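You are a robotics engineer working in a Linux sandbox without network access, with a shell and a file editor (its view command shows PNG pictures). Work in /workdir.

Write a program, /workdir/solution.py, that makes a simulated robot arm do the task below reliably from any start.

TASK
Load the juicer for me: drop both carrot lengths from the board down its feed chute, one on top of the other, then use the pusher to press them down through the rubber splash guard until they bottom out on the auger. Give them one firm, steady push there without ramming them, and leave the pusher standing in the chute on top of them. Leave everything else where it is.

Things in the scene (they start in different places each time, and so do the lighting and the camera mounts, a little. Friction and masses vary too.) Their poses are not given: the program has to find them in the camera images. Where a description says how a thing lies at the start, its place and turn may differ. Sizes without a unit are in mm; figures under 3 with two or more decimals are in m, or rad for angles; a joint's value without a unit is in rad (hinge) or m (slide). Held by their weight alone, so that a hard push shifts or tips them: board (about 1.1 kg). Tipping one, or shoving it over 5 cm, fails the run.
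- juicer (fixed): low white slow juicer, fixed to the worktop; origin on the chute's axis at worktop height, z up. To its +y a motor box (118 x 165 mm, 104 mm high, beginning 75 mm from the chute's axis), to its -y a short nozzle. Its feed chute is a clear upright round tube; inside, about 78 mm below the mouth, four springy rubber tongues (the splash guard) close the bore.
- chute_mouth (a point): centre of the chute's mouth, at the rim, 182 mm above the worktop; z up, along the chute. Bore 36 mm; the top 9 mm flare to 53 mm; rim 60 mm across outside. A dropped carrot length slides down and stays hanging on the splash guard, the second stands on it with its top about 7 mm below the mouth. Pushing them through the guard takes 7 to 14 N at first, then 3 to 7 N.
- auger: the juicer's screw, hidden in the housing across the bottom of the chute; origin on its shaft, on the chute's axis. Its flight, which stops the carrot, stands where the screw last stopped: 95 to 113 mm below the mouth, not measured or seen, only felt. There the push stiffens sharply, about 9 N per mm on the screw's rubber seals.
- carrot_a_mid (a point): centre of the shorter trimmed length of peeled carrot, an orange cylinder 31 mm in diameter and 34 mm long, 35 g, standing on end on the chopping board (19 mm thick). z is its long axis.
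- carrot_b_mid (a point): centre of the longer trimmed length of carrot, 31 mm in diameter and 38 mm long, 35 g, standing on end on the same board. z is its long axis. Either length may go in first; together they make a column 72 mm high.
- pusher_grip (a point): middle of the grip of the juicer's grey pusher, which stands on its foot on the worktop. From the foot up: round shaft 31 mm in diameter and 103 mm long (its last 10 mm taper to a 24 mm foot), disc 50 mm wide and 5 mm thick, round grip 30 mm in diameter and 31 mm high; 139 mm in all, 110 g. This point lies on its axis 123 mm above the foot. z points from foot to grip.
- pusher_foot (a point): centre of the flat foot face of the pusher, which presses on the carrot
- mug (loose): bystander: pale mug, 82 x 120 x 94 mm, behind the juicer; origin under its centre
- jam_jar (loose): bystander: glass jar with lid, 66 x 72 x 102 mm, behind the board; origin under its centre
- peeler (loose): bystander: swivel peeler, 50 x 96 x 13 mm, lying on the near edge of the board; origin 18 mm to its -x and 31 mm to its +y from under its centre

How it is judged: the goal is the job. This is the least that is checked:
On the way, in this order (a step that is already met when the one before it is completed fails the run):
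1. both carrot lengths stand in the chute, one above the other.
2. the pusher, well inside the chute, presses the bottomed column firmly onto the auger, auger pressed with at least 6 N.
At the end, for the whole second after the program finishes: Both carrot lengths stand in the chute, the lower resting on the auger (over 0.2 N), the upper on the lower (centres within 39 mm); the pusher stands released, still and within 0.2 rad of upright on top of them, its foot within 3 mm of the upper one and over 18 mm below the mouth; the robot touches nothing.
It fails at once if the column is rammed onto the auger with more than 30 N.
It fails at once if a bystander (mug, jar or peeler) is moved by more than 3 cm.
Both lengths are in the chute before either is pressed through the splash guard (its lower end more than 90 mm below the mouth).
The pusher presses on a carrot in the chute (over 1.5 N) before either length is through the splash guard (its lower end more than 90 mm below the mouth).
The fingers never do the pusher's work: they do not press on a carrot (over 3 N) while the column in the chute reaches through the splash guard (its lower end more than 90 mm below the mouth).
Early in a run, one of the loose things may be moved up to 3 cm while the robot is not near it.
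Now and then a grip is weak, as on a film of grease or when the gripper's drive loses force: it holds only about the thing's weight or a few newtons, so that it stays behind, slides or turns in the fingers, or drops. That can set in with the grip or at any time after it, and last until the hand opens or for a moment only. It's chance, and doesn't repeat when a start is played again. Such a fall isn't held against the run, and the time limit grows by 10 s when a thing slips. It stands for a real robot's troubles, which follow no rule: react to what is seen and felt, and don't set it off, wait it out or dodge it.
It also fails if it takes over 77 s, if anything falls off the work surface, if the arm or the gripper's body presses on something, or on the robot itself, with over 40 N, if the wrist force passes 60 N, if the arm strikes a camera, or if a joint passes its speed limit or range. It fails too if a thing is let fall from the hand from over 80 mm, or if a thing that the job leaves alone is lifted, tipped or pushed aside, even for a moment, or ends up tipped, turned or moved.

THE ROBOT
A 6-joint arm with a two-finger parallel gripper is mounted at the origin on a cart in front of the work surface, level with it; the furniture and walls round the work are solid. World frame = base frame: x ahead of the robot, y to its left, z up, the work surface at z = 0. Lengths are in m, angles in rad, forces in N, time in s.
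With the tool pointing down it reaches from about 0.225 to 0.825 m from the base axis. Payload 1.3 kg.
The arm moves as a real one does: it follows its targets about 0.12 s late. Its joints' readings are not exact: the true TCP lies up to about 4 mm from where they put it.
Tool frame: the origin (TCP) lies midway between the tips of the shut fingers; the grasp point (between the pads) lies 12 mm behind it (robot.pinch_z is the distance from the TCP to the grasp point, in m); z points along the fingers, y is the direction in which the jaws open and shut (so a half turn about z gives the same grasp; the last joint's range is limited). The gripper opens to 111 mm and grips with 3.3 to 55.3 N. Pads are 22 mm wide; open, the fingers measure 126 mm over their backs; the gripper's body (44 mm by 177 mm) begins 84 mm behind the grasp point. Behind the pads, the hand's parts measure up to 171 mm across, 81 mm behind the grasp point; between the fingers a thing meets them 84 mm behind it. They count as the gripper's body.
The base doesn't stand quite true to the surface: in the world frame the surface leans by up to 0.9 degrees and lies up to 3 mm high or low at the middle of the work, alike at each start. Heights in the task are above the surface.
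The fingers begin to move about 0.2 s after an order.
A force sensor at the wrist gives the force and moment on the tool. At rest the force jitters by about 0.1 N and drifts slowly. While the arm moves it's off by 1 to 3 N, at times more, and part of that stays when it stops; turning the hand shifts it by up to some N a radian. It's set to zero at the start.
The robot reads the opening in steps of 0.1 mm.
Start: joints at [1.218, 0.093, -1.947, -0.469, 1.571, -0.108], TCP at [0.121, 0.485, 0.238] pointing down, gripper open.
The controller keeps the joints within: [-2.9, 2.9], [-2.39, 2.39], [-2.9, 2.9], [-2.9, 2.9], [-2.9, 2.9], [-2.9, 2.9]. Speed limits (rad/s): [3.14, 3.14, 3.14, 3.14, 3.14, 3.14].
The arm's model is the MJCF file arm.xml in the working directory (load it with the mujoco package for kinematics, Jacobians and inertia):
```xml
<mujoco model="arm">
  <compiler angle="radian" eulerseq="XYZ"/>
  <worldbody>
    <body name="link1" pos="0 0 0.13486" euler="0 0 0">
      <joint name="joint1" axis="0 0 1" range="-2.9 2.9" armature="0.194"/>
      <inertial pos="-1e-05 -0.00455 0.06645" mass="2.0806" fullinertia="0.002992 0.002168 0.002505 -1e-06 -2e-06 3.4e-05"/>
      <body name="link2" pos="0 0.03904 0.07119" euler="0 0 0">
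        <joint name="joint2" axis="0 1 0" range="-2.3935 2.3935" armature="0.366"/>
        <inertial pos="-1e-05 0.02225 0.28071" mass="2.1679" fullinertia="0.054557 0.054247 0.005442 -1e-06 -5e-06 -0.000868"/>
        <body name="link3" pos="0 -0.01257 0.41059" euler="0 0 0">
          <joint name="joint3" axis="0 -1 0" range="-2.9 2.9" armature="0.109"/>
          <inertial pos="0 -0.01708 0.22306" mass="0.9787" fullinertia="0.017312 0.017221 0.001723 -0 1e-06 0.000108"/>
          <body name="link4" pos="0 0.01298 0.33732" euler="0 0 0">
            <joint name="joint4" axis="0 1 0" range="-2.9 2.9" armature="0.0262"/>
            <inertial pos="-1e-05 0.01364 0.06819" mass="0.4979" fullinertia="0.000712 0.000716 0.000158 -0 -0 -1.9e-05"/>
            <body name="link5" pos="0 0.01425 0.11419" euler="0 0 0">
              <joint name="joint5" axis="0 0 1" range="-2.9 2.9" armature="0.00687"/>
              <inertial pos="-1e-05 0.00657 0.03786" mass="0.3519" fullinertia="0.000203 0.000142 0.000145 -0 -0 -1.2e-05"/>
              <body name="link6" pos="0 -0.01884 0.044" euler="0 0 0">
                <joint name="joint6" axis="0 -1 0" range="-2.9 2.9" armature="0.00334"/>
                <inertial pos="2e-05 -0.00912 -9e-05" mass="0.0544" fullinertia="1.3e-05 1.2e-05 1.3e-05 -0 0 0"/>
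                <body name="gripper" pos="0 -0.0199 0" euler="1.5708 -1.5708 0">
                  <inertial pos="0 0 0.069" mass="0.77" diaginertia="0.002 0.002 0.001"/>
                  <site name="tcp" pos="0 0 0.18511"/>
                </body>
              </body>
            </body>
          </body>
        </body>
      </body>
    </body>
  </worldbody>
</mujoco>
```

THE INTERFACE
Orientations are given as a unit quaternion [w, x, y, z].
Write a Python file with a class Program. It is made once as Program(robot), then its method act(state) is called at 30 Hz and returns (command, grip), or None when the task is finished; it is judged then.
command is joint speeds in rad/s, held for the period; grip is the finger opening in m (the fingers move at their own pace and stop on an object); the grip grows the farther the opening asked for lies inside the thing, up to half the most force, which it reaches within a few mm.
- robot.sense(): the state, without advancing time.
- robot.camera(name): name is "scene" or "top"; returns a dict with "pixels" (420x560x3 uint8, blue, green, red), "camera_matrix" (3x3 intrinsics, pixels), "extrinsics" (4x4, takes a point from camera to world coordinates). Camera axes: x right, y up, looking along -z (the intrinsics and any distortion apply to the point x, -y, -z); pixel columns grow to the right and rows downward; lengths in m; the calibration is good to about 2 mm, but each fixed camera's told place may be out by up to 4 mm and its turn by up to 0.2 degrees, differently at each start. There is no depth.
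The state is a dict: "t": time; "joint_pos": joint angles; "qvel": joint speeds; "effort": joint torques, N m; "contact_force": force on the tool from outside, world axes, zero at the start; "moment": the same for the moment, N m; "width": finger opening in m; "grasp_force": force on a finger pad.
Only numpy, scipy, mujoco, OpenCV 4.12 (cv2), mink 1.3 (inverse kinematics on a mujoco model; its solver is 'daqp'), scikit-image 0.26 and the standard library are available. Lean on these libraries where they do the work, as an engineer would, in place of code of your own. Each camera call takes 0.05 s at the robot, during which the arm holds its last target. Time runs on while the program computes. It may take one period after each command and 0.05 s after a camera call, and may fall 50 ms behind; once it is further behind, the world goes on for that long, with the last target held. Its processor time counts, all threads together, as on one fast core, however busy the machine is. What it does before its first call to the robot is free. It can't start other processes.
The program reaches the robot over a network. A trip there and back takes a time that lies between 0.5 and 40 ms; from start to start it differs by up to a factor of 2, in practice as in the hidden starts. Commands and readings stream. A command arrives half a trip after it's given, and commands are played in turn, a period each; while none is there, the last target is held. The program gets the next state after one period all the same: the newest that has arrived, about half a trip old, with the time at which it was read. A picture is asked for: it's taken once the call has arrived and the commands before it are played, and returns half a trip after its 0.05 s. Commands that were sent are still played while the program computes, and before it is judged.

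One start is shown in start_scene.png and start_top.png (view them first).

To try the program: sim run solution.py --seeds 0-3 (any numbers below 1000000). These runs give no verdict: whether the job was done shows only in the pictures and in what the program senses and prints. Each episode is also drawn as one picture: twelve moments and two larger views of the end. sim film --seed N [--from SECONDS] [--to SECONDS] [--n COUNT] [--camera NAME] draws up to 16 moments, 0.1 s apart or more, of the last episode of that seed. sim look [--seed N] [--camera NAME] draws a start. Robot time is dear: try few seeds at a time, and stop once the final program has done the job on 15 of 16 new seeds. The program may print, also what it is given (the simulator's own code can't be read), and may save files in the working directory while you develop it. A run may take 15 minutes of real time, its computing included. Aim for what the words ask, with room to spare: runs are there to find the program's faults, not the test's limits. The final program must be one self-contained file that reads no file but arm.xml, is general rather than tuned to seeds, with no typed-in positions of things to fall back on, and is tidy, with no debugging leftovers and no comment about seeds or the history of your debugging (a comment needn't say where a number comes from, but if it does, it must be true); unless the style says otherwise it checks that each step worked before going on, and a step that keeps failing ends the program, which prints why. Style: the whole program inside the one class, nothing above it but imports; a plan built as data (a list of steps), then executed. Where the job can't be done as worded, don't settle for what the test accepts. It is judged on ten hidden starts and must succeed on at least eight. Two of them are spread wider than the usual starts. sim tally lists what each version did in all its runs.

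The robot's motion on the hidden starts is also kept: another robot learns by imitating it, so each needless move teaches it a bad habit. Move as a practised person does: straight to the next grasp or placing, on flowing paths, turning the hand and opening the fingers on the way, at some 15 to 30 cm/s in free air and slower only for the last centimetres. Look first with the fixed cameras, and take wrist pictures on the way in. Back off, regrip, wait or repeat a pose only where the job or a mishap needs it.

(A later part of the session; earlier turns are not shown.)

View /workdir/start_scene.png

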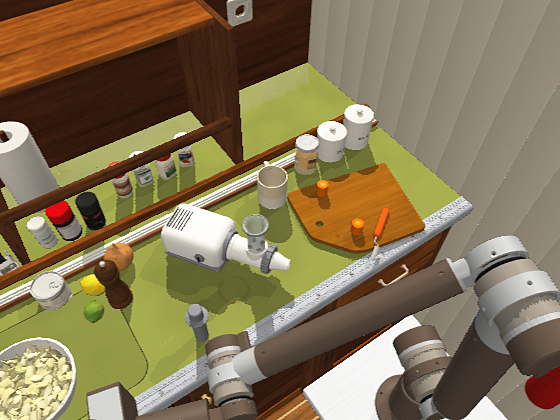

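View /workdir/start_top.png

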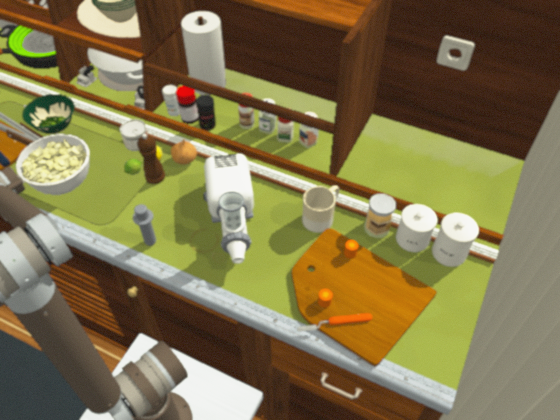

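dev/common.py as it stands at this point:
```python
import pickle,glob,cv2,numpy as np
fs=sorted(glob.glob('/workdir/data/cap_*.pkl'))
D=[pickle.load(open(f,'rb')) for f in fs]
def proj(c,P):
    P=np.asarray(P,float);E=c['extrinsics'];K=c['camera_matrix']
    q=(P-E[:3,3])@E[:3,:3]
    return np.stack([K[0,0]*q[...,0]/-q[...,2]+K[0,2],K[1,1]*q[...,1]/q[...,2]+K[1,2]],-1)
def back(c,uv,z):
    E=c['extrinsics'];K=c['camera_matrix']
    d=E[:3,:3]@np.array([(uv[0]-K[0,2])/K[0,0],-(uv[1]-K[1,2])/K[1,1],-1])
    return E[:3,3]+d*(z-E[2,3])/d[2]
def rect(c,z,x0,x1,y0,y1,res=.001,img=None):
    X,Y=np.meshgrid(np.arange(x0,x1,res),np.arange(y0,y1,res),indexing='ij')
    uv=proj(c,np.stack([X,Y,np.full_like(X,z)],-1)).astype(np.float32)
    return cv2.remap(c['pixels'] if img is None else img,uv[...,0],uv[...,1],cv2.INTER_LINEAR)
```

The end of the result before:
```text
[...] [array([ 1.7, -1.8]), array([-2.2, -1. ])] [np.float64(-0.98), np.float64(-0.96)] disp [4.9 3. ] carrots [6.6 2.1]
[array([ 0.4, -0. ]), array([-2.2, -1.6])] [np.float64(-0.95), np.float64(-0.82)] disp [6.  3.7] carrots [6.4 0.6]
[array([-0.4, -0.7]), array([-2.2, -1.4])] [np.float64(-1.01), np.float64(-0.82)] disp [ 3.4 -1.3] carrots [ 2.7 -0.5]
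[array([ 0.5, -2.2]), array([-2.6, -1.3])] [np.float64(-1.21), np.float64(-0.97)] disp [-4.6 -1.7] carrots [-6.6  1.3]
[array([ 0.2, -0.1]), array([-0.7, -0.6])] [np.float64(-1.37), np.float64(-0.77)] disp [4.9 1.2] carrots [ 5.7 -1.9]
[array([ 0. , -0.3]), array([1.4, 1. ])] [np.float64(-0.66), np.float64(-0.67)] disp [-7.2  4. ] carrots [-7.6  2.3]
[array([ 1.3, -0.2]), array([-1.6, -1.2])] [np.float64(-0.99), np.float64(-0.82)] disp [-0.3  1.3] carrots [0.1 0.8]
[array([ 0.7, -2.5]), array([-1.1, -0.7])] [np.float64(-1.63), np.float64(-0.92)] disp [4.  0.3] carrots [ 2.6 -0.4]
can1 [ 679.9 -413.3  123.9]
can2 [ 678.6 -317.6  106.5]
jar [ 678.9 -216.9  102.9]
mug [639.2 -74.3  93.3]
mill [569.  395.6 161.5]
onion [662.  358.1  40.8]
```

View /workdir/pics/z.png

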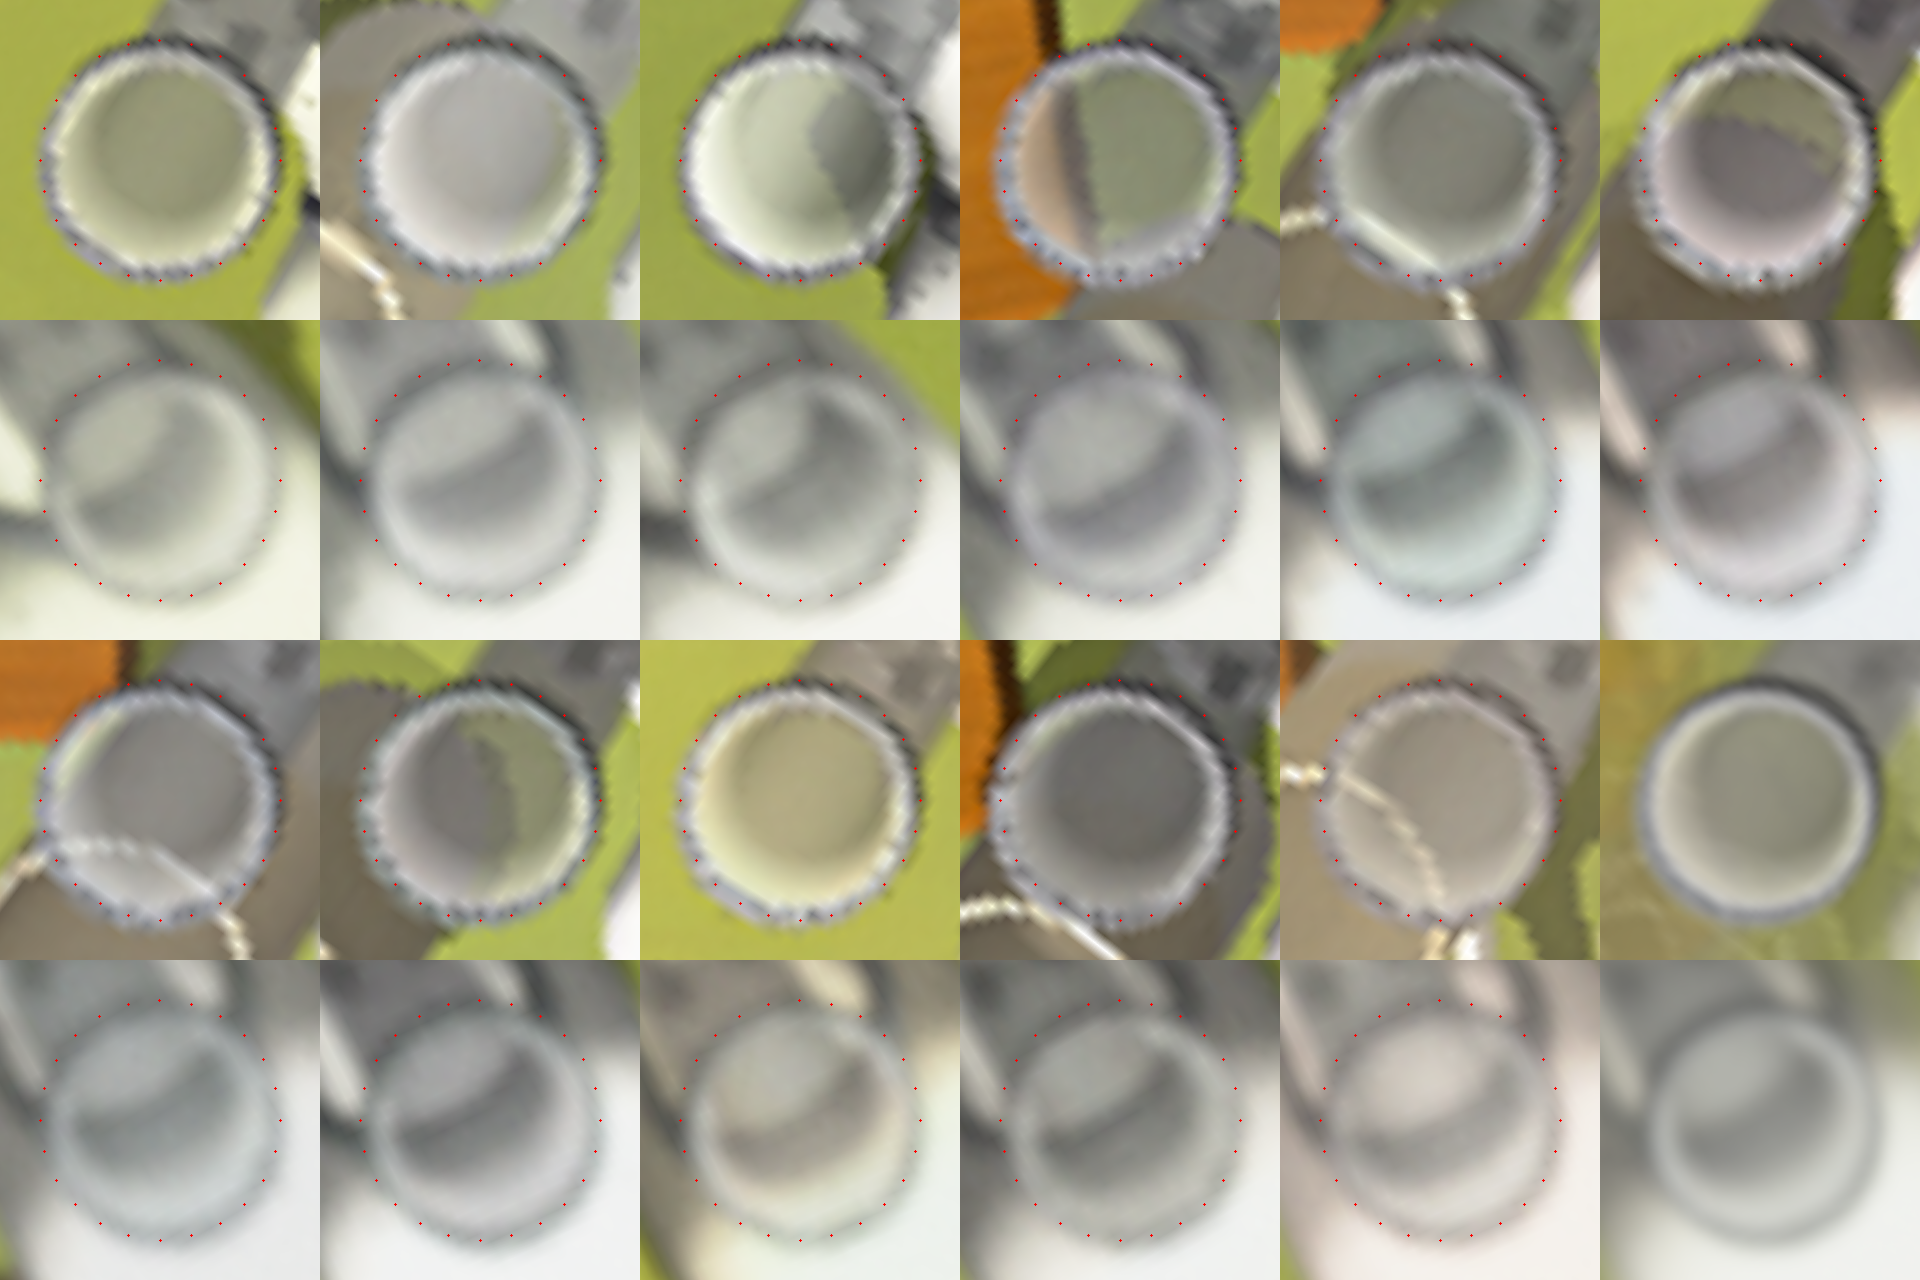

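```bash
cd /workdir; cat > solution.py <<'E'
import cv2
import mink
import mujoco
import numpy as np
from scipy import ndimage, optimize
from scipy.spatial.transform import Rotation


class Program:
    """Drops two carrot lengths down a juicer's chute and presses them home with its pusher.

    A pose is [x, y, z, yaw, tilt]: a turn about the vertical, then a tilt about the turned
    y axis. The hand's pose is its TCP's (the jaws move along that y axis); a thing's pose is
    its middle's. Steps are generators that yield one command per control period.
    """

    class Mishap(Exception):
        """A step did not have the effect it should have had."""

    PERIOD = 1 / 30
    TRIES = 4

    # Robot
    START_JOINTS = np.array([1.218, 0.093, -1.947, -0.469, 1.571, -0.108])
    EASY_YAW = -np.pi       # jaws along the worktop, so that both cameras see between them
    SPEED, CLIMB, CREEP = 0.26, 0.21, 0.035
    OPEN, AJAR, SHUT = 0.066, 0.042, 0.0
    FULL_GRIP = 27.0

    # Scene
    AREA = np.array([[0.27, -0.56], [0.75, 0.52]])      # the part of the worktop that is searched
    CELL = 0.002
    MOUTH, BOARD, MOTOR_BOX = 0.182, 0.019, 0.104       # heights
    PUSH_FORCE = 20.0       # less the guard's drag, this leaves 13 to 17 N on the auger

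    # sections: (from, to, radius) along the axis; tips: the fingertips' distance from the foot
    # when it is taken standing and lying; lying: its middle's height and its tilt on its side.
    THINGS = {
        "carrot": dict(length=0.036, width=0.031, tips=(0.020, 0.022), lying=(0.0155, np.pi / 2),
                       sections=[(0.0, 0.036, 0.0155)]),
        "pusher": dict(length=0.139, width=0.030, tips=(0.114, 0.122), lying=(0.0215, 1.47),
                       sections=[(0.003, 0.100, 0.0155), (0.103, 0.108, 0.025), (0.112, 0.139, 0.015)]),
    }

    def __init__(self, robot):
        cv2.setNumThreads(1)
        self.robot = robot
        model = mujoco.MjModel.from_xml_path("arm.xml")
        self.commanded, self.measured = mink.Configuration(model), mink.Configuration(model)
        self.tcp_task = mink.FrameTask("tcp", "site", position_cost=1.0, orientation_cost=0.3, lm_damping=1e-4)
        self.limits = [mink.ConfigurationLimit(model),
                       mink.VelocityLimit(model, {f"joint{i}": 2.0 for i in range(1, 7)})]
        self.outlines = {name: self._outline(thing["sections"]) for name, thing in self.THINGS.items()}

        self.state = self.hand = None       # newest reading, and the hand's pose by it
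        self.forces = []                    # the last few wrist forces
        self.origin = None                  # the commanded pose is this plus the legs under way
        self.legs, self.clock, self.grip = [], 0.0, self.OPEN

        self.camera_shift = {"scene": np.zeros(3), "top": np.zeros(3)}
        self.first_views = self.views = None
        self.mouth = self.heights = None
        self.carrots = []                   # poses of the lengths that are not yet in the chute
        self.loaded = 0                     # how many are
        self.held = None                    # (foot in the hand's frame, tilt against the hand)

        self.commands = self._execute(self._plan())

    def act(self, state):
        self.state = state
        self.forces = self.forces[-5:] + [np.array(state["contact_force"])]
        self.measured.update(state["joint_pos"])
        self.hand = self._hand_pose(self.measured)
        return next(self.commands, None)

    # ------------------------------------------------------------------ plan

    def _plan(self):
        """The steps, each with the number of lengths that are in the chute when it begins."""
        return [
            dict(name="look round", do=self._survey, loaded=None),
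            dict(name="take the first carrot", do=self._take_carrot, loaded=0),
            dict(name="feed the first carrot", do=self._feed, loaded=0),
            dict(name="take the second carrot", do=self._take_carrot, loaded=1),
            dict(name="feed the second carrot", do=self._feed, loaded=1),
            dict(name="take the pusher", do=self._take_pusher, loaded=2),
            dict(name="press", do=self._press, loaded=2),
            dict(name="leave the pusher", do=self._leave, loaded=2),
        ]

    def _execute(self, plan):
        """Runs the plan. After a mishap a step is repeated or, if its thing is lost, that is fetched again."""
        near_start = np.abs(self.state["joint_pos"] - self.START_JOINTS) < 0.03
        self.commanded.update(np.where(near_start, self.START_JOINTS, self.state["joint_pos"]))
        self.origin = self._hand_pose(self.commanded)
        failures = [0] * len(plan)
        index = 0
        while index < len(plan):
            step = plan[index]
            try:
                yield from step["do"]()
                index += 1
            except self.Mishap as mishap:
                failures[index] += 1
                print(f"{self.state['t']:.1f} s, {step['name']}: {mishap}")
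                yield from self._brake()
                if failures[index] == self.TRIES:
                    print(f"Giving up: '{step['name']}' failed {self.TRIES} times ({mishap}).")
                    return
                if step["loaded"] is not None and not self._holding():
                    yield from self._stand_back()
                    index = [s["loaded"] for s in plan].index(self.loaded)
        print("Done: the carrots are on the auger and the pusher stands on them.")

    # ------------------------------------------------------------------ steps

    def _survey(self):
        """Finds the chute and the carrots, and maps what stands in the way."""
        self.first_views = None
        self._look()
        mouths = self._find_mouth()
        self.mouth = np.append(mouths.mean(axis=0), self.MOUTH)
        for view, seen in zip(self.views, mouths):
            shift = np.append(self.mouth[:2] - seen, 0.0)
            self.camera_shift[view["name"]] += shift
            view["place"] = view["place"] + shift
        self.first_views = self.views
        self.heights = self._map_heights()
        self.carrots = sorted(self._find_standing_carrots(), key=lambda pose: self._distance(pose, self.mouth))
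        yield self._tick()

    def _take_carrot(self):
        if self.loaded == 0 and self.views is self.first_views:
            # The first pictures are old by the time the hand is there: glance again on the way in.
            yield from self._pick("carrot", self.carrots[0], glance=True)
        else:
            yield from self._seek("carrot", self._find_next_carrot)

    def _take_pusher(self):
        yield from self._seek("pusher", self._find_pusher)

    def _feed(self):
        """Lowers the held carrot into the bore and lets it drop."""
        yield from self._bring_over_chute("carrot")
        tare = self._tare()
        tilt = self._goal()[4]
        finger_clearance = 0.006 + 0.011 * abs(np.sin(tilt))
        depth = max(self._pose_holding(self.mouth - [0, 0, 0.015])[2], self.MOUTH + finger_clearance)
        yield from self._feel_down(depth, tare)
        self.held, self.grip = None, self.AJAR
        yield from self._wait(0.45)
        self._look()
        if not self._count_loaded():
            raise self.Mishap("the carrot is not seen in the chute")

    def _press(self):
        """Pushes the column through the guard, holds it on the auger and takes the load off."""
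        yield from self._bring_over_chute("pusher")
        tare = self._tare()
        yield from self._feel_down(self._pose_holding(self.mouth + [0, 0, 0.001])[2], tare)
        yield from self._push(tare, self.PUSH_FORCE, hold=0.8)
        depth = self.MOUTH - self._held_foot()[2]
        yield from self._push(tare, 0.0, hold=0.0)
        if depth < 0.017:
            raise self.Mishap(f"the pusher stuck {1000 * depth:.0f} mm below the mouth")

    def _leave(self):
        """Lets go, lifts the hand clear and checks how the pusher stands."""
        self.held, self.grip = None, self.OPEN
        yield from self._wait(0.3)
        yield from self._wait(self._leg({2: self._goal()[2] + 0.06}, speed=0.15) + 0.1)
        self._look()
        pose, score = self._fit_pusher_in_chute()
        depth = self.MOUTH - self._foot("pusher", pose)[2]
        if score < 0.2 or depth < 0.015 or abs(pose[4]) > 0.2:
            raise self.Mishap("the pusher is not seen standing deep in the chute")

    def _stand_back(self):
        """After a thing is lost: opens the hand, lifts it a little and takes stock."""
        self.held, self.grip = None, self.OPEN
        yield from self._wait(0.3)
        z = self._goal()[2]
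        yield from self._wait(self._leg({2: np.clip(z + 0.06, 0.11, max(z, self.MOUTH + 0.04))}, speed=self.CLIMB))
        self._look()
        self._count_loaded()

    # ------------------------------------------------------------------ grasping

    def _seek(self, name, find):
        """Picks up what `find` finds; if the arm hides it, looks again from the side."""
        pose = find()
        if pose is None:
            aside = -0.3 if self._goal()[1] > 0.1 else 0.4
            yield from self._wait(self._travel([0.3, aside, 0.26, self.EASY_YAW, 0.0], over=0.26) + 0.1)
            self._look()
            pose = find()
        if pose is None:
            raise self.Mishap(f"the {name} is nowhere to be seen")
        yield from self._pick(name, pose)

    def _pick(self, name, pose, glance=False):
        """Reaches for a thing, standing or lying, and closes the fingers on it."""
        self._erase(name, pose)
        grasp = self._choose_grasp(name, pose)
        above = grasp + [0, 0, 0.06 if glance else 0.04, 0, 0]
        arrival = self._travel(above, over=self._height_to_clear(above))
        yield from self._wait(0.3)
        self.grip = self.OPEN
        if glance:
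            yield from self._wait(arrival - 0.3)
            self._look()
            pose = self._track_carrot(pose)
            if pose is None:
                raise self.Mishap("the carrot is no longer there")
            self.carrots[0] = pose
            self._erase(name, pose)
            grasp[:2] = pose[:2]
            sidestep = self._distance(grasp, above)
            self._leg({0: grasp[0], 1: grasp[1]}, ramp=0.25)
            yield from self._wait(0.25 if sidestep > 0.008 else 0.0)
        else:
            yield from self._wait(arrival - 0.3 - 0.35)
        tare = self._tare()
        for command in self._wait(self._leg({2: grasp[2]}, speed=0.11, ramp=0.35)):
            if self.state["contact_force"][2] - tare[2] > 9.0:
                raise self.Mishap(f"the fingers struck something on the way to the {name}")
            yield command

        self.grip = self.SHUT
        for command in self._wait(1.0):
            if self.state["grasp_force"] > 0.8 * self.FULL_GRIP:
                break
            yield command
        if abs(self.state["width"] - self.THINGS[name]["width"]) > 0.005:
            raise self.Mishap(f"the fingers closed to {1000 * self.state['width']:.0f} mm on the {name}")
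        offset = self._turn(grasp).T @ (self._foot(name, pose) - self.hand[:3])
        offset[1] = 0.0
        lean = np.arctan2(*(self._turn(grasp).T @ self._axis(pose))[[0, 2]])
        self.held = (offset, lean)

    def _choose_grasp(self, name, pose):
        """A standing thing is taken from above, a lying one aslant so that it can be turned upright."""
        thing = self.THINGS[name]
        if abs(pose[4]) < 0.5:
            tips = self._foot(name, pose) + thing["tips"][0] * self._axis(pose)
            return self._roomiest([[*tips, self.EASY_YAW + turn, 0.0] for turn in np.linspace(-1.5, 1.5, 13)])
        ends = [pose, pose + [0, 0, 0, np.pi, 0]] if name == "carrot" else [pose]
        grasps = []
        for end in ends:
            tips = self._foot(name, end) + thing["tips"][1] * self._axis(end) - [0, 0, 0.003]
            half_turns = round((end[3] - self.EASY_YAW) / np.pi)
            grasps += [[*tips, end[3] - half_turns * np.pi, slant * (-1) ** half_turns]
                       for slant in (0.35, 0.5, 0.65, 0.8)]
        return self._roomiest(grasps, best_tilt=0.8)

    def _roomiest(self, poses, best_tilt=0.0):
        """Of several hand poses, the one that has most room and is easiest for the arm."""
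        half_gap = self.OPEN / 2 + 0.008
        parts = np.array([[x, y, z] for x in (-0.011, 0.011) for y in (-half_gap, half_gap) for z in (0.0, 0.04)]
                         + [[x, y, 0.093] for x in (-0.022, 0.022) for y in np.linspace(-0.089, 0.089, 7)])

        def cost(pose):
            up = self._axis(pose)
            wrist = pose[:3] + 0.205 * up
            bearing = np.arctan2(wrist[1], wrist[0])
            across = np.array([-np.sin(bearing), np.cos(bearing), 0.0])
            link = np.cross(across, up)
            joint4 = wrist - 0.158 * link / np.linalg.norm(link)
            points = np.vstack([pose[:3] + parts @ self._turn(pose).T, wrist - [0, 0, 0.06], joint4 - [0, 0, 0.06]])
            cramped = np.maximum(self._height_at(points) - points[:, 2], 0.0).sum()
            folded = max(0.25 - np.linalg.norm(joint4 - [0, 0, 0.206]), 0.0)
            singular = max(abs(up @ across) - 0.75, 0.0)
            wound_up = max(abs(pose[3] - self.EASY_YAW - bearing) - 2.4, 0.0)
            awkward = abs(pose[3] - self.EASY_YAW) + 3 * abs(abs(pose[4]) - best_tilt)
            return cramped + 2 * folded + singular + wound_up + 0.01 * awkward

        return min(np.array(poses), key=cost)

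    def _holding(self):
        return self.held is not None and self.state["width"] > 0.022

    def _check_grip(self):
        if not self._holding():
            raise self.Mishap("it slipped out of the fingers")

    def _held_foot(self):
        return self.hand[:3] + self._turn(self.hand) @ self.held[0]

    def _pose_holding(self, foot, yaw=None):
        """The hand pose that holds the thing upright with its foot at `foot`."""
        offset, lean = self.held
        pose = np.array([*foot, self._goal()[3] if yaw is None else yaw, -lean])
        pose[:3] -= self._turn(pose) @ offset
        return pose

    def _bring_over_chute(self, name):
        """Carries the held thing to just above the mouth and lines it up by sight."""
        foot = self.mouth + [0, 0, 0.018]
        hover = self._roomiest([self._pose_holding(foot, self.EASY_YAW + turn) for turn in np.linspace(-2.4, 2.4, 17)])
        start = self._goal()
        for command in self._wait(self._travel(hover, over=hover[2]) + 0.12):
            self._check_grip()
            weak = self.state["grasp_force"] < 0.7 * self.FULL_GRIP
            if weak and self._distance(self.hand, start) < 0.01 and self.hand[2] < min(start[2] + 0.04, self.MOUTH):
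                yield from self._put_back(start)
                raise self.Mishap("the grip went weak")
            yield command
        self._look()
        self._sight_held(name)
        aim = self._pose_holding(foot)
        self._leg({0: aim[0], 1: aim[1], 4: aim[4]}, ramp=0.25)
        if self._distance(aim, hover) > 0.01:
            yield from self._wait(0.4)

    def _put_back(self, pose):
        """Sets the held thing down where it was just lifted."""
        yield from self._brake()
        self._leg({0: pose[0], 1: pose[1], 3: pose[3], 4: pose[4]}, ramp=0.25)
        yield from self._wait(self._leg({2: pose[2] + 0.002}, speed=0.12, ramp=0.3) + 0.1)
        self.held = None

    # ------------------------------------------------------------------ contact

    def _tare(self):
        return np.mean(self.forces, axis=0)

    def _comply(self, force, sink):
        """One period of sinking at `sink` m/s while giving way to sideways force."""
        self._check_grip()
        sideways = np.sign(force[:2]) * np.maximum(np.abs(force[:2]) - 1.0, 0.0)
        self.origin[:2] += np.clip(0.004 * sideways, -0.015, 0.015) * self.PERIOD
        self.origin[2] -= sink * self.PERIOD
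        return self._tick()

    def _feel_down(self, z, tare):
        """Lowers the hand gently to height z, letting the flare guide what it holds."""
        for period in range(round(4.0 / self.PERIOD)):
            if self.hand[2] < z + 0.002:
                return
            force = self.state["contact_force"] - tare
            speed = min(self.CREEP, 0.005 * (period + 1), 0.004 + 6.0 * max(self._pose()[2] - z, 0.0))
            yield self._comply(force, speed * np.clip(1.5 - force[2] / 3.0, -0.2, 1.0))
        raise self.Mishap("it does not go into the chute")

    def _push(self, tare, wanted, hold):
        """Moves along the chute until the push has been `wanted` newtons for `hold` seconds."""
        steady = 0.0
        for _ in range(round(10.0 / self.PERIOD)):
            force = self.state["contact_force"] - tare
            steady = steady + self.PERIOD if abs(force[2] - wanted) < 2.0 else 0.0
            if steady > hold:
                return
            if self._held_foot()[2] < self.MOUTH - 0.065:
                raise self.Mishap("the pusher meets nothing to press on")
            yield self._comply(force, np.clip(0.002 * (wanted - force[2]), -0.025, 0.018))
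        raise self.Mishap(f"the push does not settle at {wanted:.0f} N")

    # ------------------------------------------------------------------ motion

    def _leg(self, targets, delay=0.0, speed=SPEED, ramp=0.45):
        """Adds a smooth straight move {pose index: value} to those under way; returns when it ends."""
        goal = self._goal()
        change = np.zeros(5)
        for index, value in targets.items():
            change[index] = value - goal[index]
        cruise = max(np.linalg.norm(change[:3]) / speed, np.abs(change[3:]).max() / 1.1, 0.6 * ramp)
        self.legs.append((self.clock + delay, cruise, ramp, change))
        return delay + cruise + ramp

    def _travel(self, pose, over):
        """Up to height `over`, across and down to `pose` as one arc; returns when it ends."""
        start = self._goal()
        top = max(over, start[2], pose[2])
        rise = top - start[2]
        risen = self._leg({2: top}, speed=self.CLIMB, ramp=0.45 if rise > 0.05 else 0.3) if rise > 0.002 else 0.0
        length = self._distance(pose, start)
        # Set off once the fingers are clear, but late enough to be up 6 cm before the end.
        delay = max(min(0.35 * risen, 0.45), risen - 0.45 - max(length - 0.06, 0.0) / self.SPEED)
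        arrived = self._leg({0: pose[0], 1: pose[1]}, delay)
        if abs(pose[4] - start[4]) > 0.1:
            delay = max(delay, 0.6 * risen)
        arrived = max(arrived, risen, self._leg({3: pose[3], 4: pose[4]}, delay, ramp=0.6))
        if top - pose[2] < 0.002:
            return arrived
        descent = (top - pose[2]) / self.CLIMB + 0.45
        return self._leg({2: pose[2]}, max(arrived + 0.15 - descent, delay + 0.35), speed=self.CLIMB)

    def _height_to_clear(self, pose):
        """How high the fingertips must be to pass over everything between here and `pose`."""
        start = self._goal()
        if self._distance(pose, start) < 0.05:
            return start[2]
        line = np.linspace(start[:2], pose[:2], 60)
        swept = np.vstack([line + [dx, dy] for dx in (-0.02, 0.02) for dy in (-0.04, 0.0, 0.04)])
        return self._height_at(swept).max() + 0.035

    def _brake(self):
        """Drops the moves under way and comes to a smooth stop."""
        velocity = self._pose() - self._pose(-self.PERIOD)
        self.origin, self.legs = self._pose(), []
        for share in np.linspace(0.8, 0.0, 5):
            self.origin += share * velocity
            yield self._tick()

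    def _pose(self, ahead=0.0):
        """The commanded pose: each leg's speed rises and falls along a smoothstep."""
        def covered(t, ramp):
            u = min(max(t / ramp, 0.0), 1.0)
            return ramp * (u ** 3 - u ** 4 / 2) + max(t - ramp, 0.0)

        now = self.clock + ahead
        return self.origin + sum(change * (covered(now - begin, ramp) - covered(now - begin - cruise, ramp)) / cruise
                                 for begin, cruise, ramp, change in self.legs)

    def _goal(self):
        return self.origin + sum(leg[3] for leg in self.legs)

    def _wait(self, seconds):
        for _ in range(round(seconds / self.PERIOD)):
            yield self._tick()

    def _tick(self):
        """The command that takes the arm one period further."""
        self.clock += self.PERIOD
        pose = self._pose()
        rotation = mink.SO3.from_matrix(self._turn(pose) * [-1, 1, -1])
        self.tcp_task.set_target(mink.SE3.from_rotation_and_translation(rotation, pose[:3]))
        speeds = mink.solve_ik(self.commanded, [self.tcp_task], self.PERIOD, "daqp", 1e-6, limits=self.limits)
        self.commanded.integrate_inplace(speeds, self.PERIOD)
        return speeds, self.grip

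    # ------------------------------------------------------------------ geometry

    def _hand_pose(self, configuration):
        frame = configuration.get_transform_frame_to_world("tcp", "site")
        turn = frame.rotation().as_matrix()
        yaw = np.arctan2(turn[0, 1], -turn[1, 1]) + self.EASY_YAW
        return np.array([*frame.translation(), yaw, np.arctan2(turn[2, 0], -turn[2, 2])])

    @staticmethod
    def _turn(pose):
        return Rotation.from_euler("ZY", pose[3:]).as_matrix()

    @staticmethod
    def _axis(pose):
        yaw, tilt = pose[..., 3], pose[..., 4]
        return np.stack([np.sin(tilt) * np.cos(yaw), np.sin(tilt) * np.sin(yaw), np.cos(tilt)], axis=-1)

    def _foot(self, name, pose):
        return pose[..., :3] - self._axis(pose) * self.THINGS[name]["length"] / 2

    @staticmethod
    def _distance(a, b):
        return np.hypot(a[0] - b[0], a[1] - b[1])

    # ------------------------------------------------------------------ pictures

    def _look(self):
        """Takes a picture with each camera."""
        self.views = []
        for index, name in enumerate(self.camera_shift):
            shot = self.robot.camera(name)
            view = dict(name=name, image=shot["pixels"].astype(np.float32) + 1, lens=shot["camera_matrix"],
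                        turn=shot["extrinsics"][:3, :3], place=shot["extrinsics"][:3, 3] + self.camera_shift[name])
            view["board"] = self.first_views[index]["board"] if self.first_views else self._board_colour(view)
            self.views.append(view)

    @staticmethod
    def _project(view, points):
        local = (points - view["place"]) @ view["turn"]
        return local[..., :2] / local[..., 2:] * view["lens"][[0, 1], [0, 1]] * [-1, 1] + view["lens"][:2, 2]

    def _sample(self, view, image, points):
        pixels = self._project(view, points).astype(np.float32).reshape(-1, points.shape[-2], 2)
        return cv2.remap(image, pixels, None, cv2.INTER_LINEAR).reshape(points.shape[:-1])

    def _overhead(self, view, image, z):
        """The image as it would look from straight above if all of it lay at height z; rows run along x."""
        cells = np.array([[0, 0], [0, 200], [200, 0], [200, 200]], np.float32)
        corners = np.column_stack([self.AREA[0] + cells * self.CELL, np.full(4, z)])
        warp = cv2.getPerspectiveTransform(self._project(view, corners).astype(np.float32), cells[:, ::-1].copy())
        rows, columns = np.round((self.AREA[1] - self.AREA[0]) / self.CELL).astype(int)
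        return cv2.warpPerspective(image, warp, (int(columns), int(rows)))

    def _ring(self, inner, outer):
        """An averaging kernel for overhead images, and each of its cells' bearing."""
        reach = int(outer / self.CELL) + 1
        x, y = np.mgrid[-reach:reach + 1, -reach:reach + 1] * self.CELL
        kernel = ((np.hypot(x, y) >= inner) & (np.hypot(x, y) <= outer)).astype(np.float32)
        return kernel / kernel.sum(), np.arctan2(y, x)

    def _peaks(self, score, count):
        """The places of the highest few peaks of an overhead image."""
        tops = np.argwhere((score == cv2.dilate(score, np.ones((21, 21)))) & (score > 0.2 * score.max()))
        return self.AREA[0] + self.CELL * tops[np.argsort(-score[tuple(tops.T)])[:count]]

    @staticmethod
    def _ramp(value, zero, one):
        return np.clip((value - zero) / (one - zero), 0.0, 1.0)

    def _board_colour(self, view):
        """The board's hue and red level in this light: it is by far the largest orange thing."""
        blue, green, red = cv2.split(self._overhead(view, view["image"], self.BOARD)[::3, ::3].copy())
        orange = (red > 100) & (blue < 0.4 * red) & (green < 0.78 * red) & (green > 0.45 * red)
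        if orange.sum() < 200:
            raise self.Mishap("the board is not seen")
        return float(np.median((green - blue)[orange] / (red - blue)[orange])), float(np.percentile(red[orange], 80))

    def _mask(self, view, kind):
        """How much each pixel has the colour of a "carrot", the "pusher" or the "floor" (worktop or board)."""
        if kind not in view:
            blue, green, red = cv2.split(view["image"])
            board_hue, board_red = view["board"]
            hue = (green - blue) / np.maximum(red - blue, 1.0) / board_hue
            orange = self._ramp(blue / red, 0.55, 0.4)
            if kind == "carrot":
                side = self._ramp(hue, 0.94, 0.82) * self._ramp(red, 60, 90)
                lit_end = self._ramp(red, board_red + 8, board_red + 28) * self._ramp(green / red, 0.9, 0.82)
                view[kind] = orange * np.maximum(side, lit_end)
            elif kind == "pusher":
                bright = np.maximum(np.maximum(blue, green), red)
                view[kind] = self._ramp(blue / bright, 0.62, 0.88) * self._ramp(bright, 215, 185)
            else:
                worktop = (green > 0.85 * red) & (blue < 0.65 * green)
                board = (np.abs(hue - 1.05) < 0.2) & (blue < 0.4 * red) & (red < board_red + 18)
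                view[kind] = (worktop | board).astype(np.float32)
        return view[kind]

    # ------------------------------------------------------------------ the fixed scene

    def _find_mouth(self):
        """The chute's mouth as each camera sees it: a thin dark ring of known size and height."""
        kernel, bearing = self._ring(0.023, 0.032)
        roundness = []
        for view in self.views:
            image = np.log(self._overhead(view, view["image"], self.MOUTH) + 30)
            gx, gy = cv2.Scharr(image, -1, 0, 1, scale=1 / 32), cv2.Scharr(image, -1, 1, 0, scale=1 / 32)
            xx, yy, xy = (sum(cv2.split(product)) for product in (gx * gx, gy * gy, gx * gy))
            strength = xx + yy + 4e-4
            roundness.append(np.maximum(cv2.filter2D((xx - yy) / strength, -1, kernel * np.cos(2 * bearing))
                                        + cv2.filter2D(2 * xy / strength, -1, kernel * np.sin(2 * bearing)), 0.0))
        # The cameras may disagree by a centimetre, so each may have its peak a little to the side.
        widened = [cv2.dilate(score, np.ones((9, 9))) for score in roundness]
        best, mouths = 0.0, None
        for place in self._peaks(cv2.blur(widened[0] * widened[1], (5, 5)), 3):
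            row, column = np.round((place - self.AREA[0]) / self.CELL).astype(int)
            window = np.s_[max(row - 7, 0):row + 8, max(column - 7, 0):column + 8]
            fits, quality = [], 1.0
            for view, score in zip(self.views, roundness):
                cell = np.add(ndimage.maximum_position(score[window]), [window[0].start, window[1].start])
                centre, darkness = self._fit_rim(view, self.AREA[0] + self.CELL * cell)
                fits.append(centre)
                quality *= score[window].max() * max(darkness, 0.0)
            print("DBG mouth", place, round(quality, 3))
            if quality > best:
                best, mouths = quality, np.array(fits)
        if best < 0.02:
            raise self.Mishap("the chute is not seen")
        return mouths

    def _fit_rim(self, view, centre):
        """Centres a circle on the rim's dark line; returns the centre and how dark the line is."""
        brightness = np.log(view["image"][..., 1] + view["image"][..., 2] + 20)
        angles = np.linspace(0, 2 * np.pi, 48, endpoint=False)
        circles = np.multiply.outer([0.025, 0.029, 0.033], np.column_stack([np.cos(angles), np.sin(angles), 0 * angles]))

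        def lightness(xy):
            inner, line, outer = self._sample(view, brightness, circles + [*xy, self.MOUTH - 0.001])
            return np.mean(np.tanh((line - inner) / 0.2) + np.tanh((line - outer) / 0.2))

        simplex = centre + [[0, 0], [0.002, 0], [0, 0.002]]
        fit = optimize.minimize(lightness, centre, method="Nelder-Mead",
                                options=dict(initial_simplex=simplex, xatol=1e-4, fatol=1e-2, maxfev=60))
        return fit.x, -fit.fun

    def _map_heights(self):
        """An overhead map of how high each spot may be built up: as far as both cameras see no floor behind it."""
        solid, heights = True, 0.0
        for z in np.arange(0.02, 0.19, 0.02):
            for view in self.views:
                solid = solid & (self._overhead(view, self._mask(view, "floor"), z) < 0.5)
            heights = np.where(solid, z + 0.005, heights)
        heights = cv2.morphologyEx(heights, cv2.MORPH_OPEN, np.ones((3, 3)))
        heights[self._cells_near(self.mouth, 0.03)] = self.MOUTH
        return cv2.dilate(heights, cv2.getStructuringElement(cv2.MORPH_ELLIPSE, (9, 9)))

    def _cells_near(self, place, radius):
        x, y = (np.arange(round((high - low) / self.CELL)) * self.CELL + low for low, high in self.AREA.T)
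        return np.hypot(x[:, None] - place[0], y - place[1]) < radius

    def _erase(self, name, pose):
        """Takes a thing that is about to be picked up off the height map."""
        radius = max(section[2] for section in self.THINGS[name]["sections"])
        self.heights[self._cells_near(pose, radius + 0.022) & (self.heights < self.THINGS[name]["length"] + 0.035)] = 0.0

    def _height_at(self, points):
        return ndimage.map_coordinates(self.heights, ((points[:, :2] - self.AREA[0]) / self.CELL).T, order=0)

    def _count_loaded(self):
        """Counts the lengths that show through the chute's wall and its mouth; tells if there is a new one."""
        def redness(view):
            points = self.mouth - np.outer(np.linspace(0.055, 0.07, 6), [0, 0, 1])
            green, red = (self._sample(view, view["image"][..., channel].copy(), points) for channel in (1, 2))
            return np.median(1 - green / red)

        top = self.mouth - np.outer(np.linspace(0.006, 0.014, 6), [0, 0, 1])
        lower = max(redness(view) - redness(first) for view, first in zip(self.views, self.first_views))
        upper = max(1 - np.median(self._sample(view, view["image"][..., 0] / view["image"][..., 2], top))
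                    * (view["image"][..., 1] / view["image"][..., 2]).item(*self._project(view, top[3])[::-1].astype(int))
                    for view in self.views)
        print("DBG count", round(lower, 3), round(upper, 3))
        count = 0 if lower < 0.05 else 1 if upper < 0.75 else 2
        new = count > self.loaded
        if new:
            del self.carrots[:count - self.loaded]
            self.loaded = count
        return new

    # ------------------------------------------------------------------ the loose things

    @staticmethod
    def _outline(sections):
        """Rows of (place along the axis, radius, angle) round the silhouette of a stack of cylinders."""
        rows = []
        for begin, end, radius in sections:
            for along in np.arange(begin + 0.004, end - 0.002, 0.006):
                rows += [(along, radius, 0.0), (along, radius, np.pi)]
            for along, sign in ((begin, -1), (end, 1)):
                covered = any(other[2] > radius and abs(other[0 if sign > 0 else 1] - along) < 0.005 for other in sections)
                if not covered:
                    rows += [(along, radius, sign * angle) for angle in np.linspace(0.15, np.pi - 0.15, 9)]
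        return np.array(rows).T

    def _match(self, view, name, poses):
        """For each pose, the thing's colour just inside its outline less that just outside."""
        along, radius, angle = self.outlines[name][:, None, :, None]
        axis = self._axis(poses)[:, None]
        sight = poses[:, None, :3] - view["place"]
        sight /= np.linalg.norm(sight, axis=-1, keepdims=True)
        side = np.cross(axis, sight)
        side /= np.linalg.norm(side, axis=-1, keepdims=True) + 1e-9
        up = np.cross(sight, side)
        squash = np.abs((axis * sight).sum(axis=-1, keepdims=True))
        edge = self._foot(name, poses)[:, None] + along * axis + radius * (np.cos(angle) * side + squash * np.sin(angle) * up)
        outward = (squash + 0.05) * np.cos(angle) * side + np.sin(angle) * up
        outward /= np.linalg.norm(outward, axis=-1, keepdims=True)
        gaps = np.array([-0.002, -0.006, 0.002, 0.006])[:, None, None, None]
        colour = self._sample(view, self._mask(view, name), edge + gaps * outward).mean(axis=-1)
        return (colour[0] + colour[1] - colour[2] - colour[3]) / 2

    def _fit(self, name, guess, spans, trust=0.0):
        """The best-matching pose among guess + u @ spans, |u| <= 1, and its match in each view.

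        `trust` is the match given up for going to the end of a span.
        """
        def cost(u):
            poses = guess + u.T @ spans
            return trust * (u ** 2).sum(axis=0) - np.mean([self._match(view, name, poses) for view in self.views], axis=0)

        spans = np.array(spans, float)
        best = optimize.differential_evolution(cost, [(-1, 1)] * len(spans), x0=np.zeros(len(spans)), popsize=12,
                                               maxiter=6 + 4 * len(spans), tol=0.003, polish=False, rng=0,
                                               vectorized=True, updating="deferred").x
        pose = guess + best @ spans
        return pose, np.array([self._match(view, name, pose[None])[0] for view in self.views])

    def _candidates(self, name, support, lying, count):
        """Fits the thing, standing or lying on `support`, to the blobs of its colour; best first."""
        thing = self.THINGS[name]
        height, tilt = thing["lying"] if lying else (thing["length"] / 2, 0.0)
        z = support + height
        both = np.minimum(*[self._overhead(view, self._mask(view, name), z) for view in self.views])
        blobs = cv2.blur(both, (11, 11)) - cv2.blur(both, (41, 41))
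        reach = 0.04 if lying and name == "pusher" else 0.012
        steps = np.arange(-reach, reach + 1e-6, 0.004 if reach < 0.02 else 0.008)
        yaws = np.arange(0, 2 * np.pi, 0.26) if lying else [0.0]
        nearby = np.stack(np.meshgrid(steps, steps, 0.0, yaws, 0.0), axis=-1).reshape(-1, 5)
        rough = []
        for place in self._peaks(blobs, 8):
            poses = nearby + [*place, z, 0.0, tilt]
            scores = np.min([self._match(view, name, poses) for view in self.views], axis=0)
            rough.append((scores.max(), poses[scores.argmax()]))
        spans = np.diag([0.008, 0.008, 0.0, 0.35, 0.0])[[0, 1, 3] if lying else [0, 1]]
        fits = [self._fit(name, pose, spans) for _, pose in sorted(rough, key=lambda entry: -entry[0])[:count]]
        return sorted([(pose, scores.min()) for pose, scores in fits], key=lambda fit: -fit[1])

    def _find_standing_carrots(self):
        fits = self._candidates("carrot", self.BOARD, lying=False, count=3)
        print("DBG carrots", [(np.round(p[:2] * 1000, 1).tolist(), round(float(s), 2)) for p, s in fits])
        if len(fits) < 2 or fits[1][1] < 0.35:
            raise self.Mishap("two carrots are not seen on the board")
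        return [pose for pose, _ in fits[:2]]

    def _track_carrot(self, pose):
        """A standing carrot at or near `pose`, or None."""
        for reach in (0.006, 0.035):
            found, scores = self._fit("carrot", pose * [1, 1, 1, 0, 0], np.eye(5)[:2] * reach)
            print("DBG track", np.round((found - pose) * 1000, 1), scores.round(2))
            if scores.max() > 0.55:
                return found
        return None

    def _find_next_carrot(self):
        pose = self._track_carrot(self.carrots[0])
        if pose is None:
            fits = [fit for support in (0.0, self.BOARD, self.MOTOR_BOX) for lying in (False, True)
                    for fit in self._candidates("carrot", support, lying, count=2)
                    if all(self._distance(fit[0], other) > 0.025 for other in self.carrots[1:])]
            pose, score = max(fits, key=lambda fit: fit[1], default=(None, 0.0))
            print("DBG lost carrot", [(p.round(3).tolist(), round(float(s), 2)) for p, s in fits])
            if score < 0.4:
                return None
        self._erase("carrot", self.carrots[0])
        self.carrots[0] = pose
        return pose

    def _find_pusher(self):
        searches = [lambda: self._candidates("pusher", 0.0, lying=False, count=1),
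                    lambda: [self._fit_pusher_in_chute()],
                    lambda: self._candidates("pusher", 0.0, lying=True, count=2)]
        for search in searches:
            for pose, score in search():
                print("DBG pusher", pose.round(4), round(score, 2))
                if score > 0.35:
                    return pose
        return None

    def _fit_pusher_in_chute(self):
        half = self.THINGS["pusher"]["length"] / 2
        guess = np.array([*self.mouth, 0.0, 0.0]) + [0, 0, half - 0.025, 0, 0]
        spans = [[0, 0, 0.025, 0, 0], [0.012, 0, 0, 0, 0], [0, 0.012, 0, 0, 0]]
        pose, scores = self._fit("pusher", guess, spans, trust=0.01)
        pose[3] = np.arctan2(pose[1] - self.mouth[1], pose[0] - self.mouth[0])
        pose[4] = self._distance(pose, self.mouth) / half
        print("DBG in chute", pose.round(4), self.MOUTH - self._foot("pusher", pose)[2], scores.round(2))
        return pose, scores.max()

    def _sight_held(self, name):
        """Measures where the thing sits in the fingers, as the cameras that found the mouth see it."""
        offset, lean = self.held
        turn = self._turn(self.hand)
        guess = np.array([*self._held_foot(), self.hand[3], self.hand[4] + lean])
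        guess[:3] += self._axis(guess) * self.THINGS[name]["length"] / 2
        spans = np.diag([0.012, 0.012, 0.01, 0, 0])[:3]
        pose, scores = self._fit(name, guess, spans, trust=0.04)
        print("DBG held", name, np.round((pose - guess) * 1000, 1), scores.round(2))
        if scores.max() > 0.25:
            self.held = (turn.T @ (self._foot(name, pose) - self.hand[:3]), pose[4] - self.hand[4])
E
cat > dev/off.py <<'E'
import sys,time; sys.path.insert(0,'/workdir')
from common import *
from solution import Program
class Rb:
    def __init__(s,v): s.v=v
    def camera(s,n): return s.v[0 if n=='scene' else 1]
def boot(views,st=None):
    r=Rb(views); p=Program(r); p.act(st or D[0]['state']); return p,r
if __name__=='__main__':
  rows=[]
  for d in D[:12]:
    t=time.time(); p,r=boot([d['scene'][0],d['top'][0]]); t1=time.time(); p._find_pusher(); t2=time.time()
    print('times %.2f %.2f'%(t1-t,t2-t1),p.mouth.round(4),[v['board'] for v in p.views])
    for c in p.carrots: p._erase('carrot',c); print(' yaw',p._choose_grasp('carrot',c)[3]+np.pi)
    rows.append(cv2.applyColorMap((p.heights/.19*255).astype(np.uint8),cv2.COLORMAP_JET))
  cv2.imwrite('pics/z.png',np.hstack([np.vstack(rows[i:i+4]) for i in(0,4,8)]))
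E
python dev/off.py
```

View /workdir/pics/z.png

```text
DBG mouth [0.422 0.116] 0.829
DBG mouth [0.424 0.116] 0.829
DBG mouth [0.422 0.12 ] 0.829
DBG carrots [([465.9, -159.6], 0.86), ([528.4, -302.2], 0.86), ([670.8, 352.1], 0.32)]
DBG pusher [0.3546 0.2763 0.0695 0.     0.    ] 0.64
times 0.93 0.09 [0.422 0.118 0.182] [(0.5335067510604858, 198.85000610351562), (0.5866060256958008, 202.4265594482422)]
 yaw 0.0
 yaw 0.0
DBG mouth [ 0.5   -0.018] 0.755
DBG mouth [ 0.5   -0.016] 0.755
DBG mouth [ 0.5   -0.014] 0.755
DBG carrots [([461.7, -201.9], 0.88), ([543.2, -362.0], 0.87), ([378.4, -326.7], 0.27)]
DBG pusher [0.522  0.1602 0.0695 0.     0.    ] 0.56
times 1.47 0.18 [ 0.4991 -0.0157  0.182 ] [(0.5321246981620789, 188.40625), (0.5998905301094055, 192.025390625)]
 yaw 0.0
 yaw 0.0
DBG mouth [0.426 0.102] 0.437
DBG mouth [0.426 0.108] 0.437
DBG mouth [0.426 0.106] 0.437
DBG carrots [([465.0, -352.4], 0.84), ([454.6, -245.0], 0.84), ([663.4, 375.5], 0.24)]
DBG pusher [0.3676 0.2828 0.0695 0.     0.    ] 0.61
times 0.84 0.14 [0.4246 0.1055 0.182 ] [(0.5374289751052856, 185.2853546142578), (0.5906535387039185, 190.703125)]
 yaw 0.0
 yaw 0.0
DBG mouth [0.422 0.008] 0.246
DBG mouth [0.422 0.006] 0.246
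DBG mouth [0.422 0.012] 0.246
DBG carrots [([422.0, -208.5], 0.89), ([502.9, -192.7], 0.88), ([373.1, -281.8], 0.36)]
DBG pusher [0.376  0.2874 0.0695 0.     0.    ] 0.63
times 0.90 0.16 [0.4228 0.0097 0.182 ] [(0.5439374446868896, 185.64453125), (0.5955886840820312, 192.248046875)]
 yaw 0.0
 yaw 0.0
DBG mouth [0.51  0.006] 0.426
DBG mouth [0.51  0.004] 0.426
DBG mouth [0.516 0.01 ] 0.426
DBG carrots [([493.7, -227.6], 0.82), ([549.6, -206.9], 0.78), ([353.8, -238.8], 0.29)]
DBG pusher [0.411  0.2163 0.0695 0.     0.    ] 0.61
times 1.59 0.09 [0.5137 0.0055 0.182 ] [(0.5286059379577637, 202.42422485351562), (0.5907222032546997, 205.68124389648438)]
 yaw 0.0
 yaw 0.0
DBG mouth [0.51 0.03] 0.344
DBG mouth [0.51  0.032] 0.344
DBG mouth [0.51  0.034] 0.344
DBG carrots [([513.6, -336.7], 0.8), ([450.6, -169.4], 0.76), ([400.1, -318.1], 0.27)]
DBG pusher [0.41   0.2409 0.0695 0.     0.    ] 0.58
times 1.81 0.09 [0.5092 0.033  0.182 ] [(0.534415602684021, 211.11953735351562), (0.5743281245231628, 209.8125)]
 yaw 0.0
 yaw 0.0
DBG mouth [ 0.522 -0.016] 0.352
DBG mouth [ 0.522 -0.014] 0.352
DBG mouth [ 0.524 -0.01 ] 0.352
DBG carrots [([463.6, -242.1], 0.75), ([554.2, -235.5], 0.74), ([390.2, -276.0], 0.3)]
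DBG pusher [0.492  0.2197 0.0695 0.     0.    ] 0.57
times 1.79 0.08 [ 0.5217 -0.0134  0.182 ] [(0.5233083367347717, 194.8976593017578), (0.5879629254341125, 194.51406860351562)]
 yaw 0.0
 yaw 0.0
DBG mouth [0.498 0.044] 0.595
DBG mouth [0.498 0.042] 0.595
DBG mouth [0.5   0.042] 0.595
DBG carrots [([559.1, -206.1], 0.87), ([566.6, -387.3], 0.57), ([379.0, -236.9], 0.28)]
DBG pusher [0.4212 0.2457 0.0695 0.     0.    ] 0.62
times 2.01 0.11 [0.4965 0.0438 0.182 ] [(0.5344241261482239, 202.3039093017578), (0.5910885334014893, 197.52734375)]
 yaw 0.0
 yaw 0.0
DBG mouth [0.428 0.036] 0.545
DBG mouth [0.428 0.034] 0.545
DBG mouth [0.428 0.04 ] 0.545
DBG carrots [([437.4, -347.9], 0.85), ([432.3, -222.7], 0.84), ([400.1, -291.3], 0.27)]
DBG pusher [0.464  0.2758 0.0695 0.     0.    ] 0.57
times 0.88 0.17 [0.4288 0.0368 0.182 ] [(0.5115892291069031, 213.14453125), (0.5666669607162476, 209.7624969482422)]
 yaw 0.0
 yaw 0.0
DBG mouth [0.446 0.044] 0.17
DBG mouth [0.446 0.042] 0.17
DBG mouth [0.446 0.048] 0.17
DBG carrots [([437.3, -166.3], 0.85), ([548.4, -281.4], 0.83), ([366.1, -259.0], 0.31)]
DBG pusher [0.48   0.3408 0.0695 0.     0.    ] 0.49
times 0.91 0.16 [0.4441 0.0468 0.182 ] [(0.5394651293754578, 189.4148406982422), (0.5884425640106201, 196.94686889648438)]
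 yaw 0.0
 yaw 0.0
DBG mouth [ 0.46  -0.014] 0.309
DBG mouth [ 0.46  -0.012] 0.309
DBG mouth [ 0.462 -0.018] 0.309
DBG carrots [([545.4, -326.7], 0.89), ([525.9, -207.7], 0.87), ([356.8, -329.8], 0.35)]
DBG pusher [0.4666 0.1647 0.0695 0.     0.    ] 0.65
times 0.89 0.16 [ 0.4619 -0.0155  0.182 ] [(0.516638457775116, 192.751953125), (0.5800377130508423, 189.3748016357422)]
 yaw 0.5
 yaw 0.0
DBG mouth [0.422 0.022] 0.799
DBG mouth [0.422 0.024] 0.799
DBG mouth [0.422 0.02 ] 0.799
DBG carrots [([424.2, -232.6], 0.87), ([524.3, -424.8], 0.84), ([363.2, -333.0], 0.32)]
DBG pusher [0.4584 0.3077 0.0695 0.     0.    ] 0.68
times 0.88 0.18 [0.4256 0.0231 0.182 ] [(0.5331411957740784, 168.33438110351562), (0.5927788019180298, 190.23828125)]
 yaw 0.0
 yaw 0.0
```

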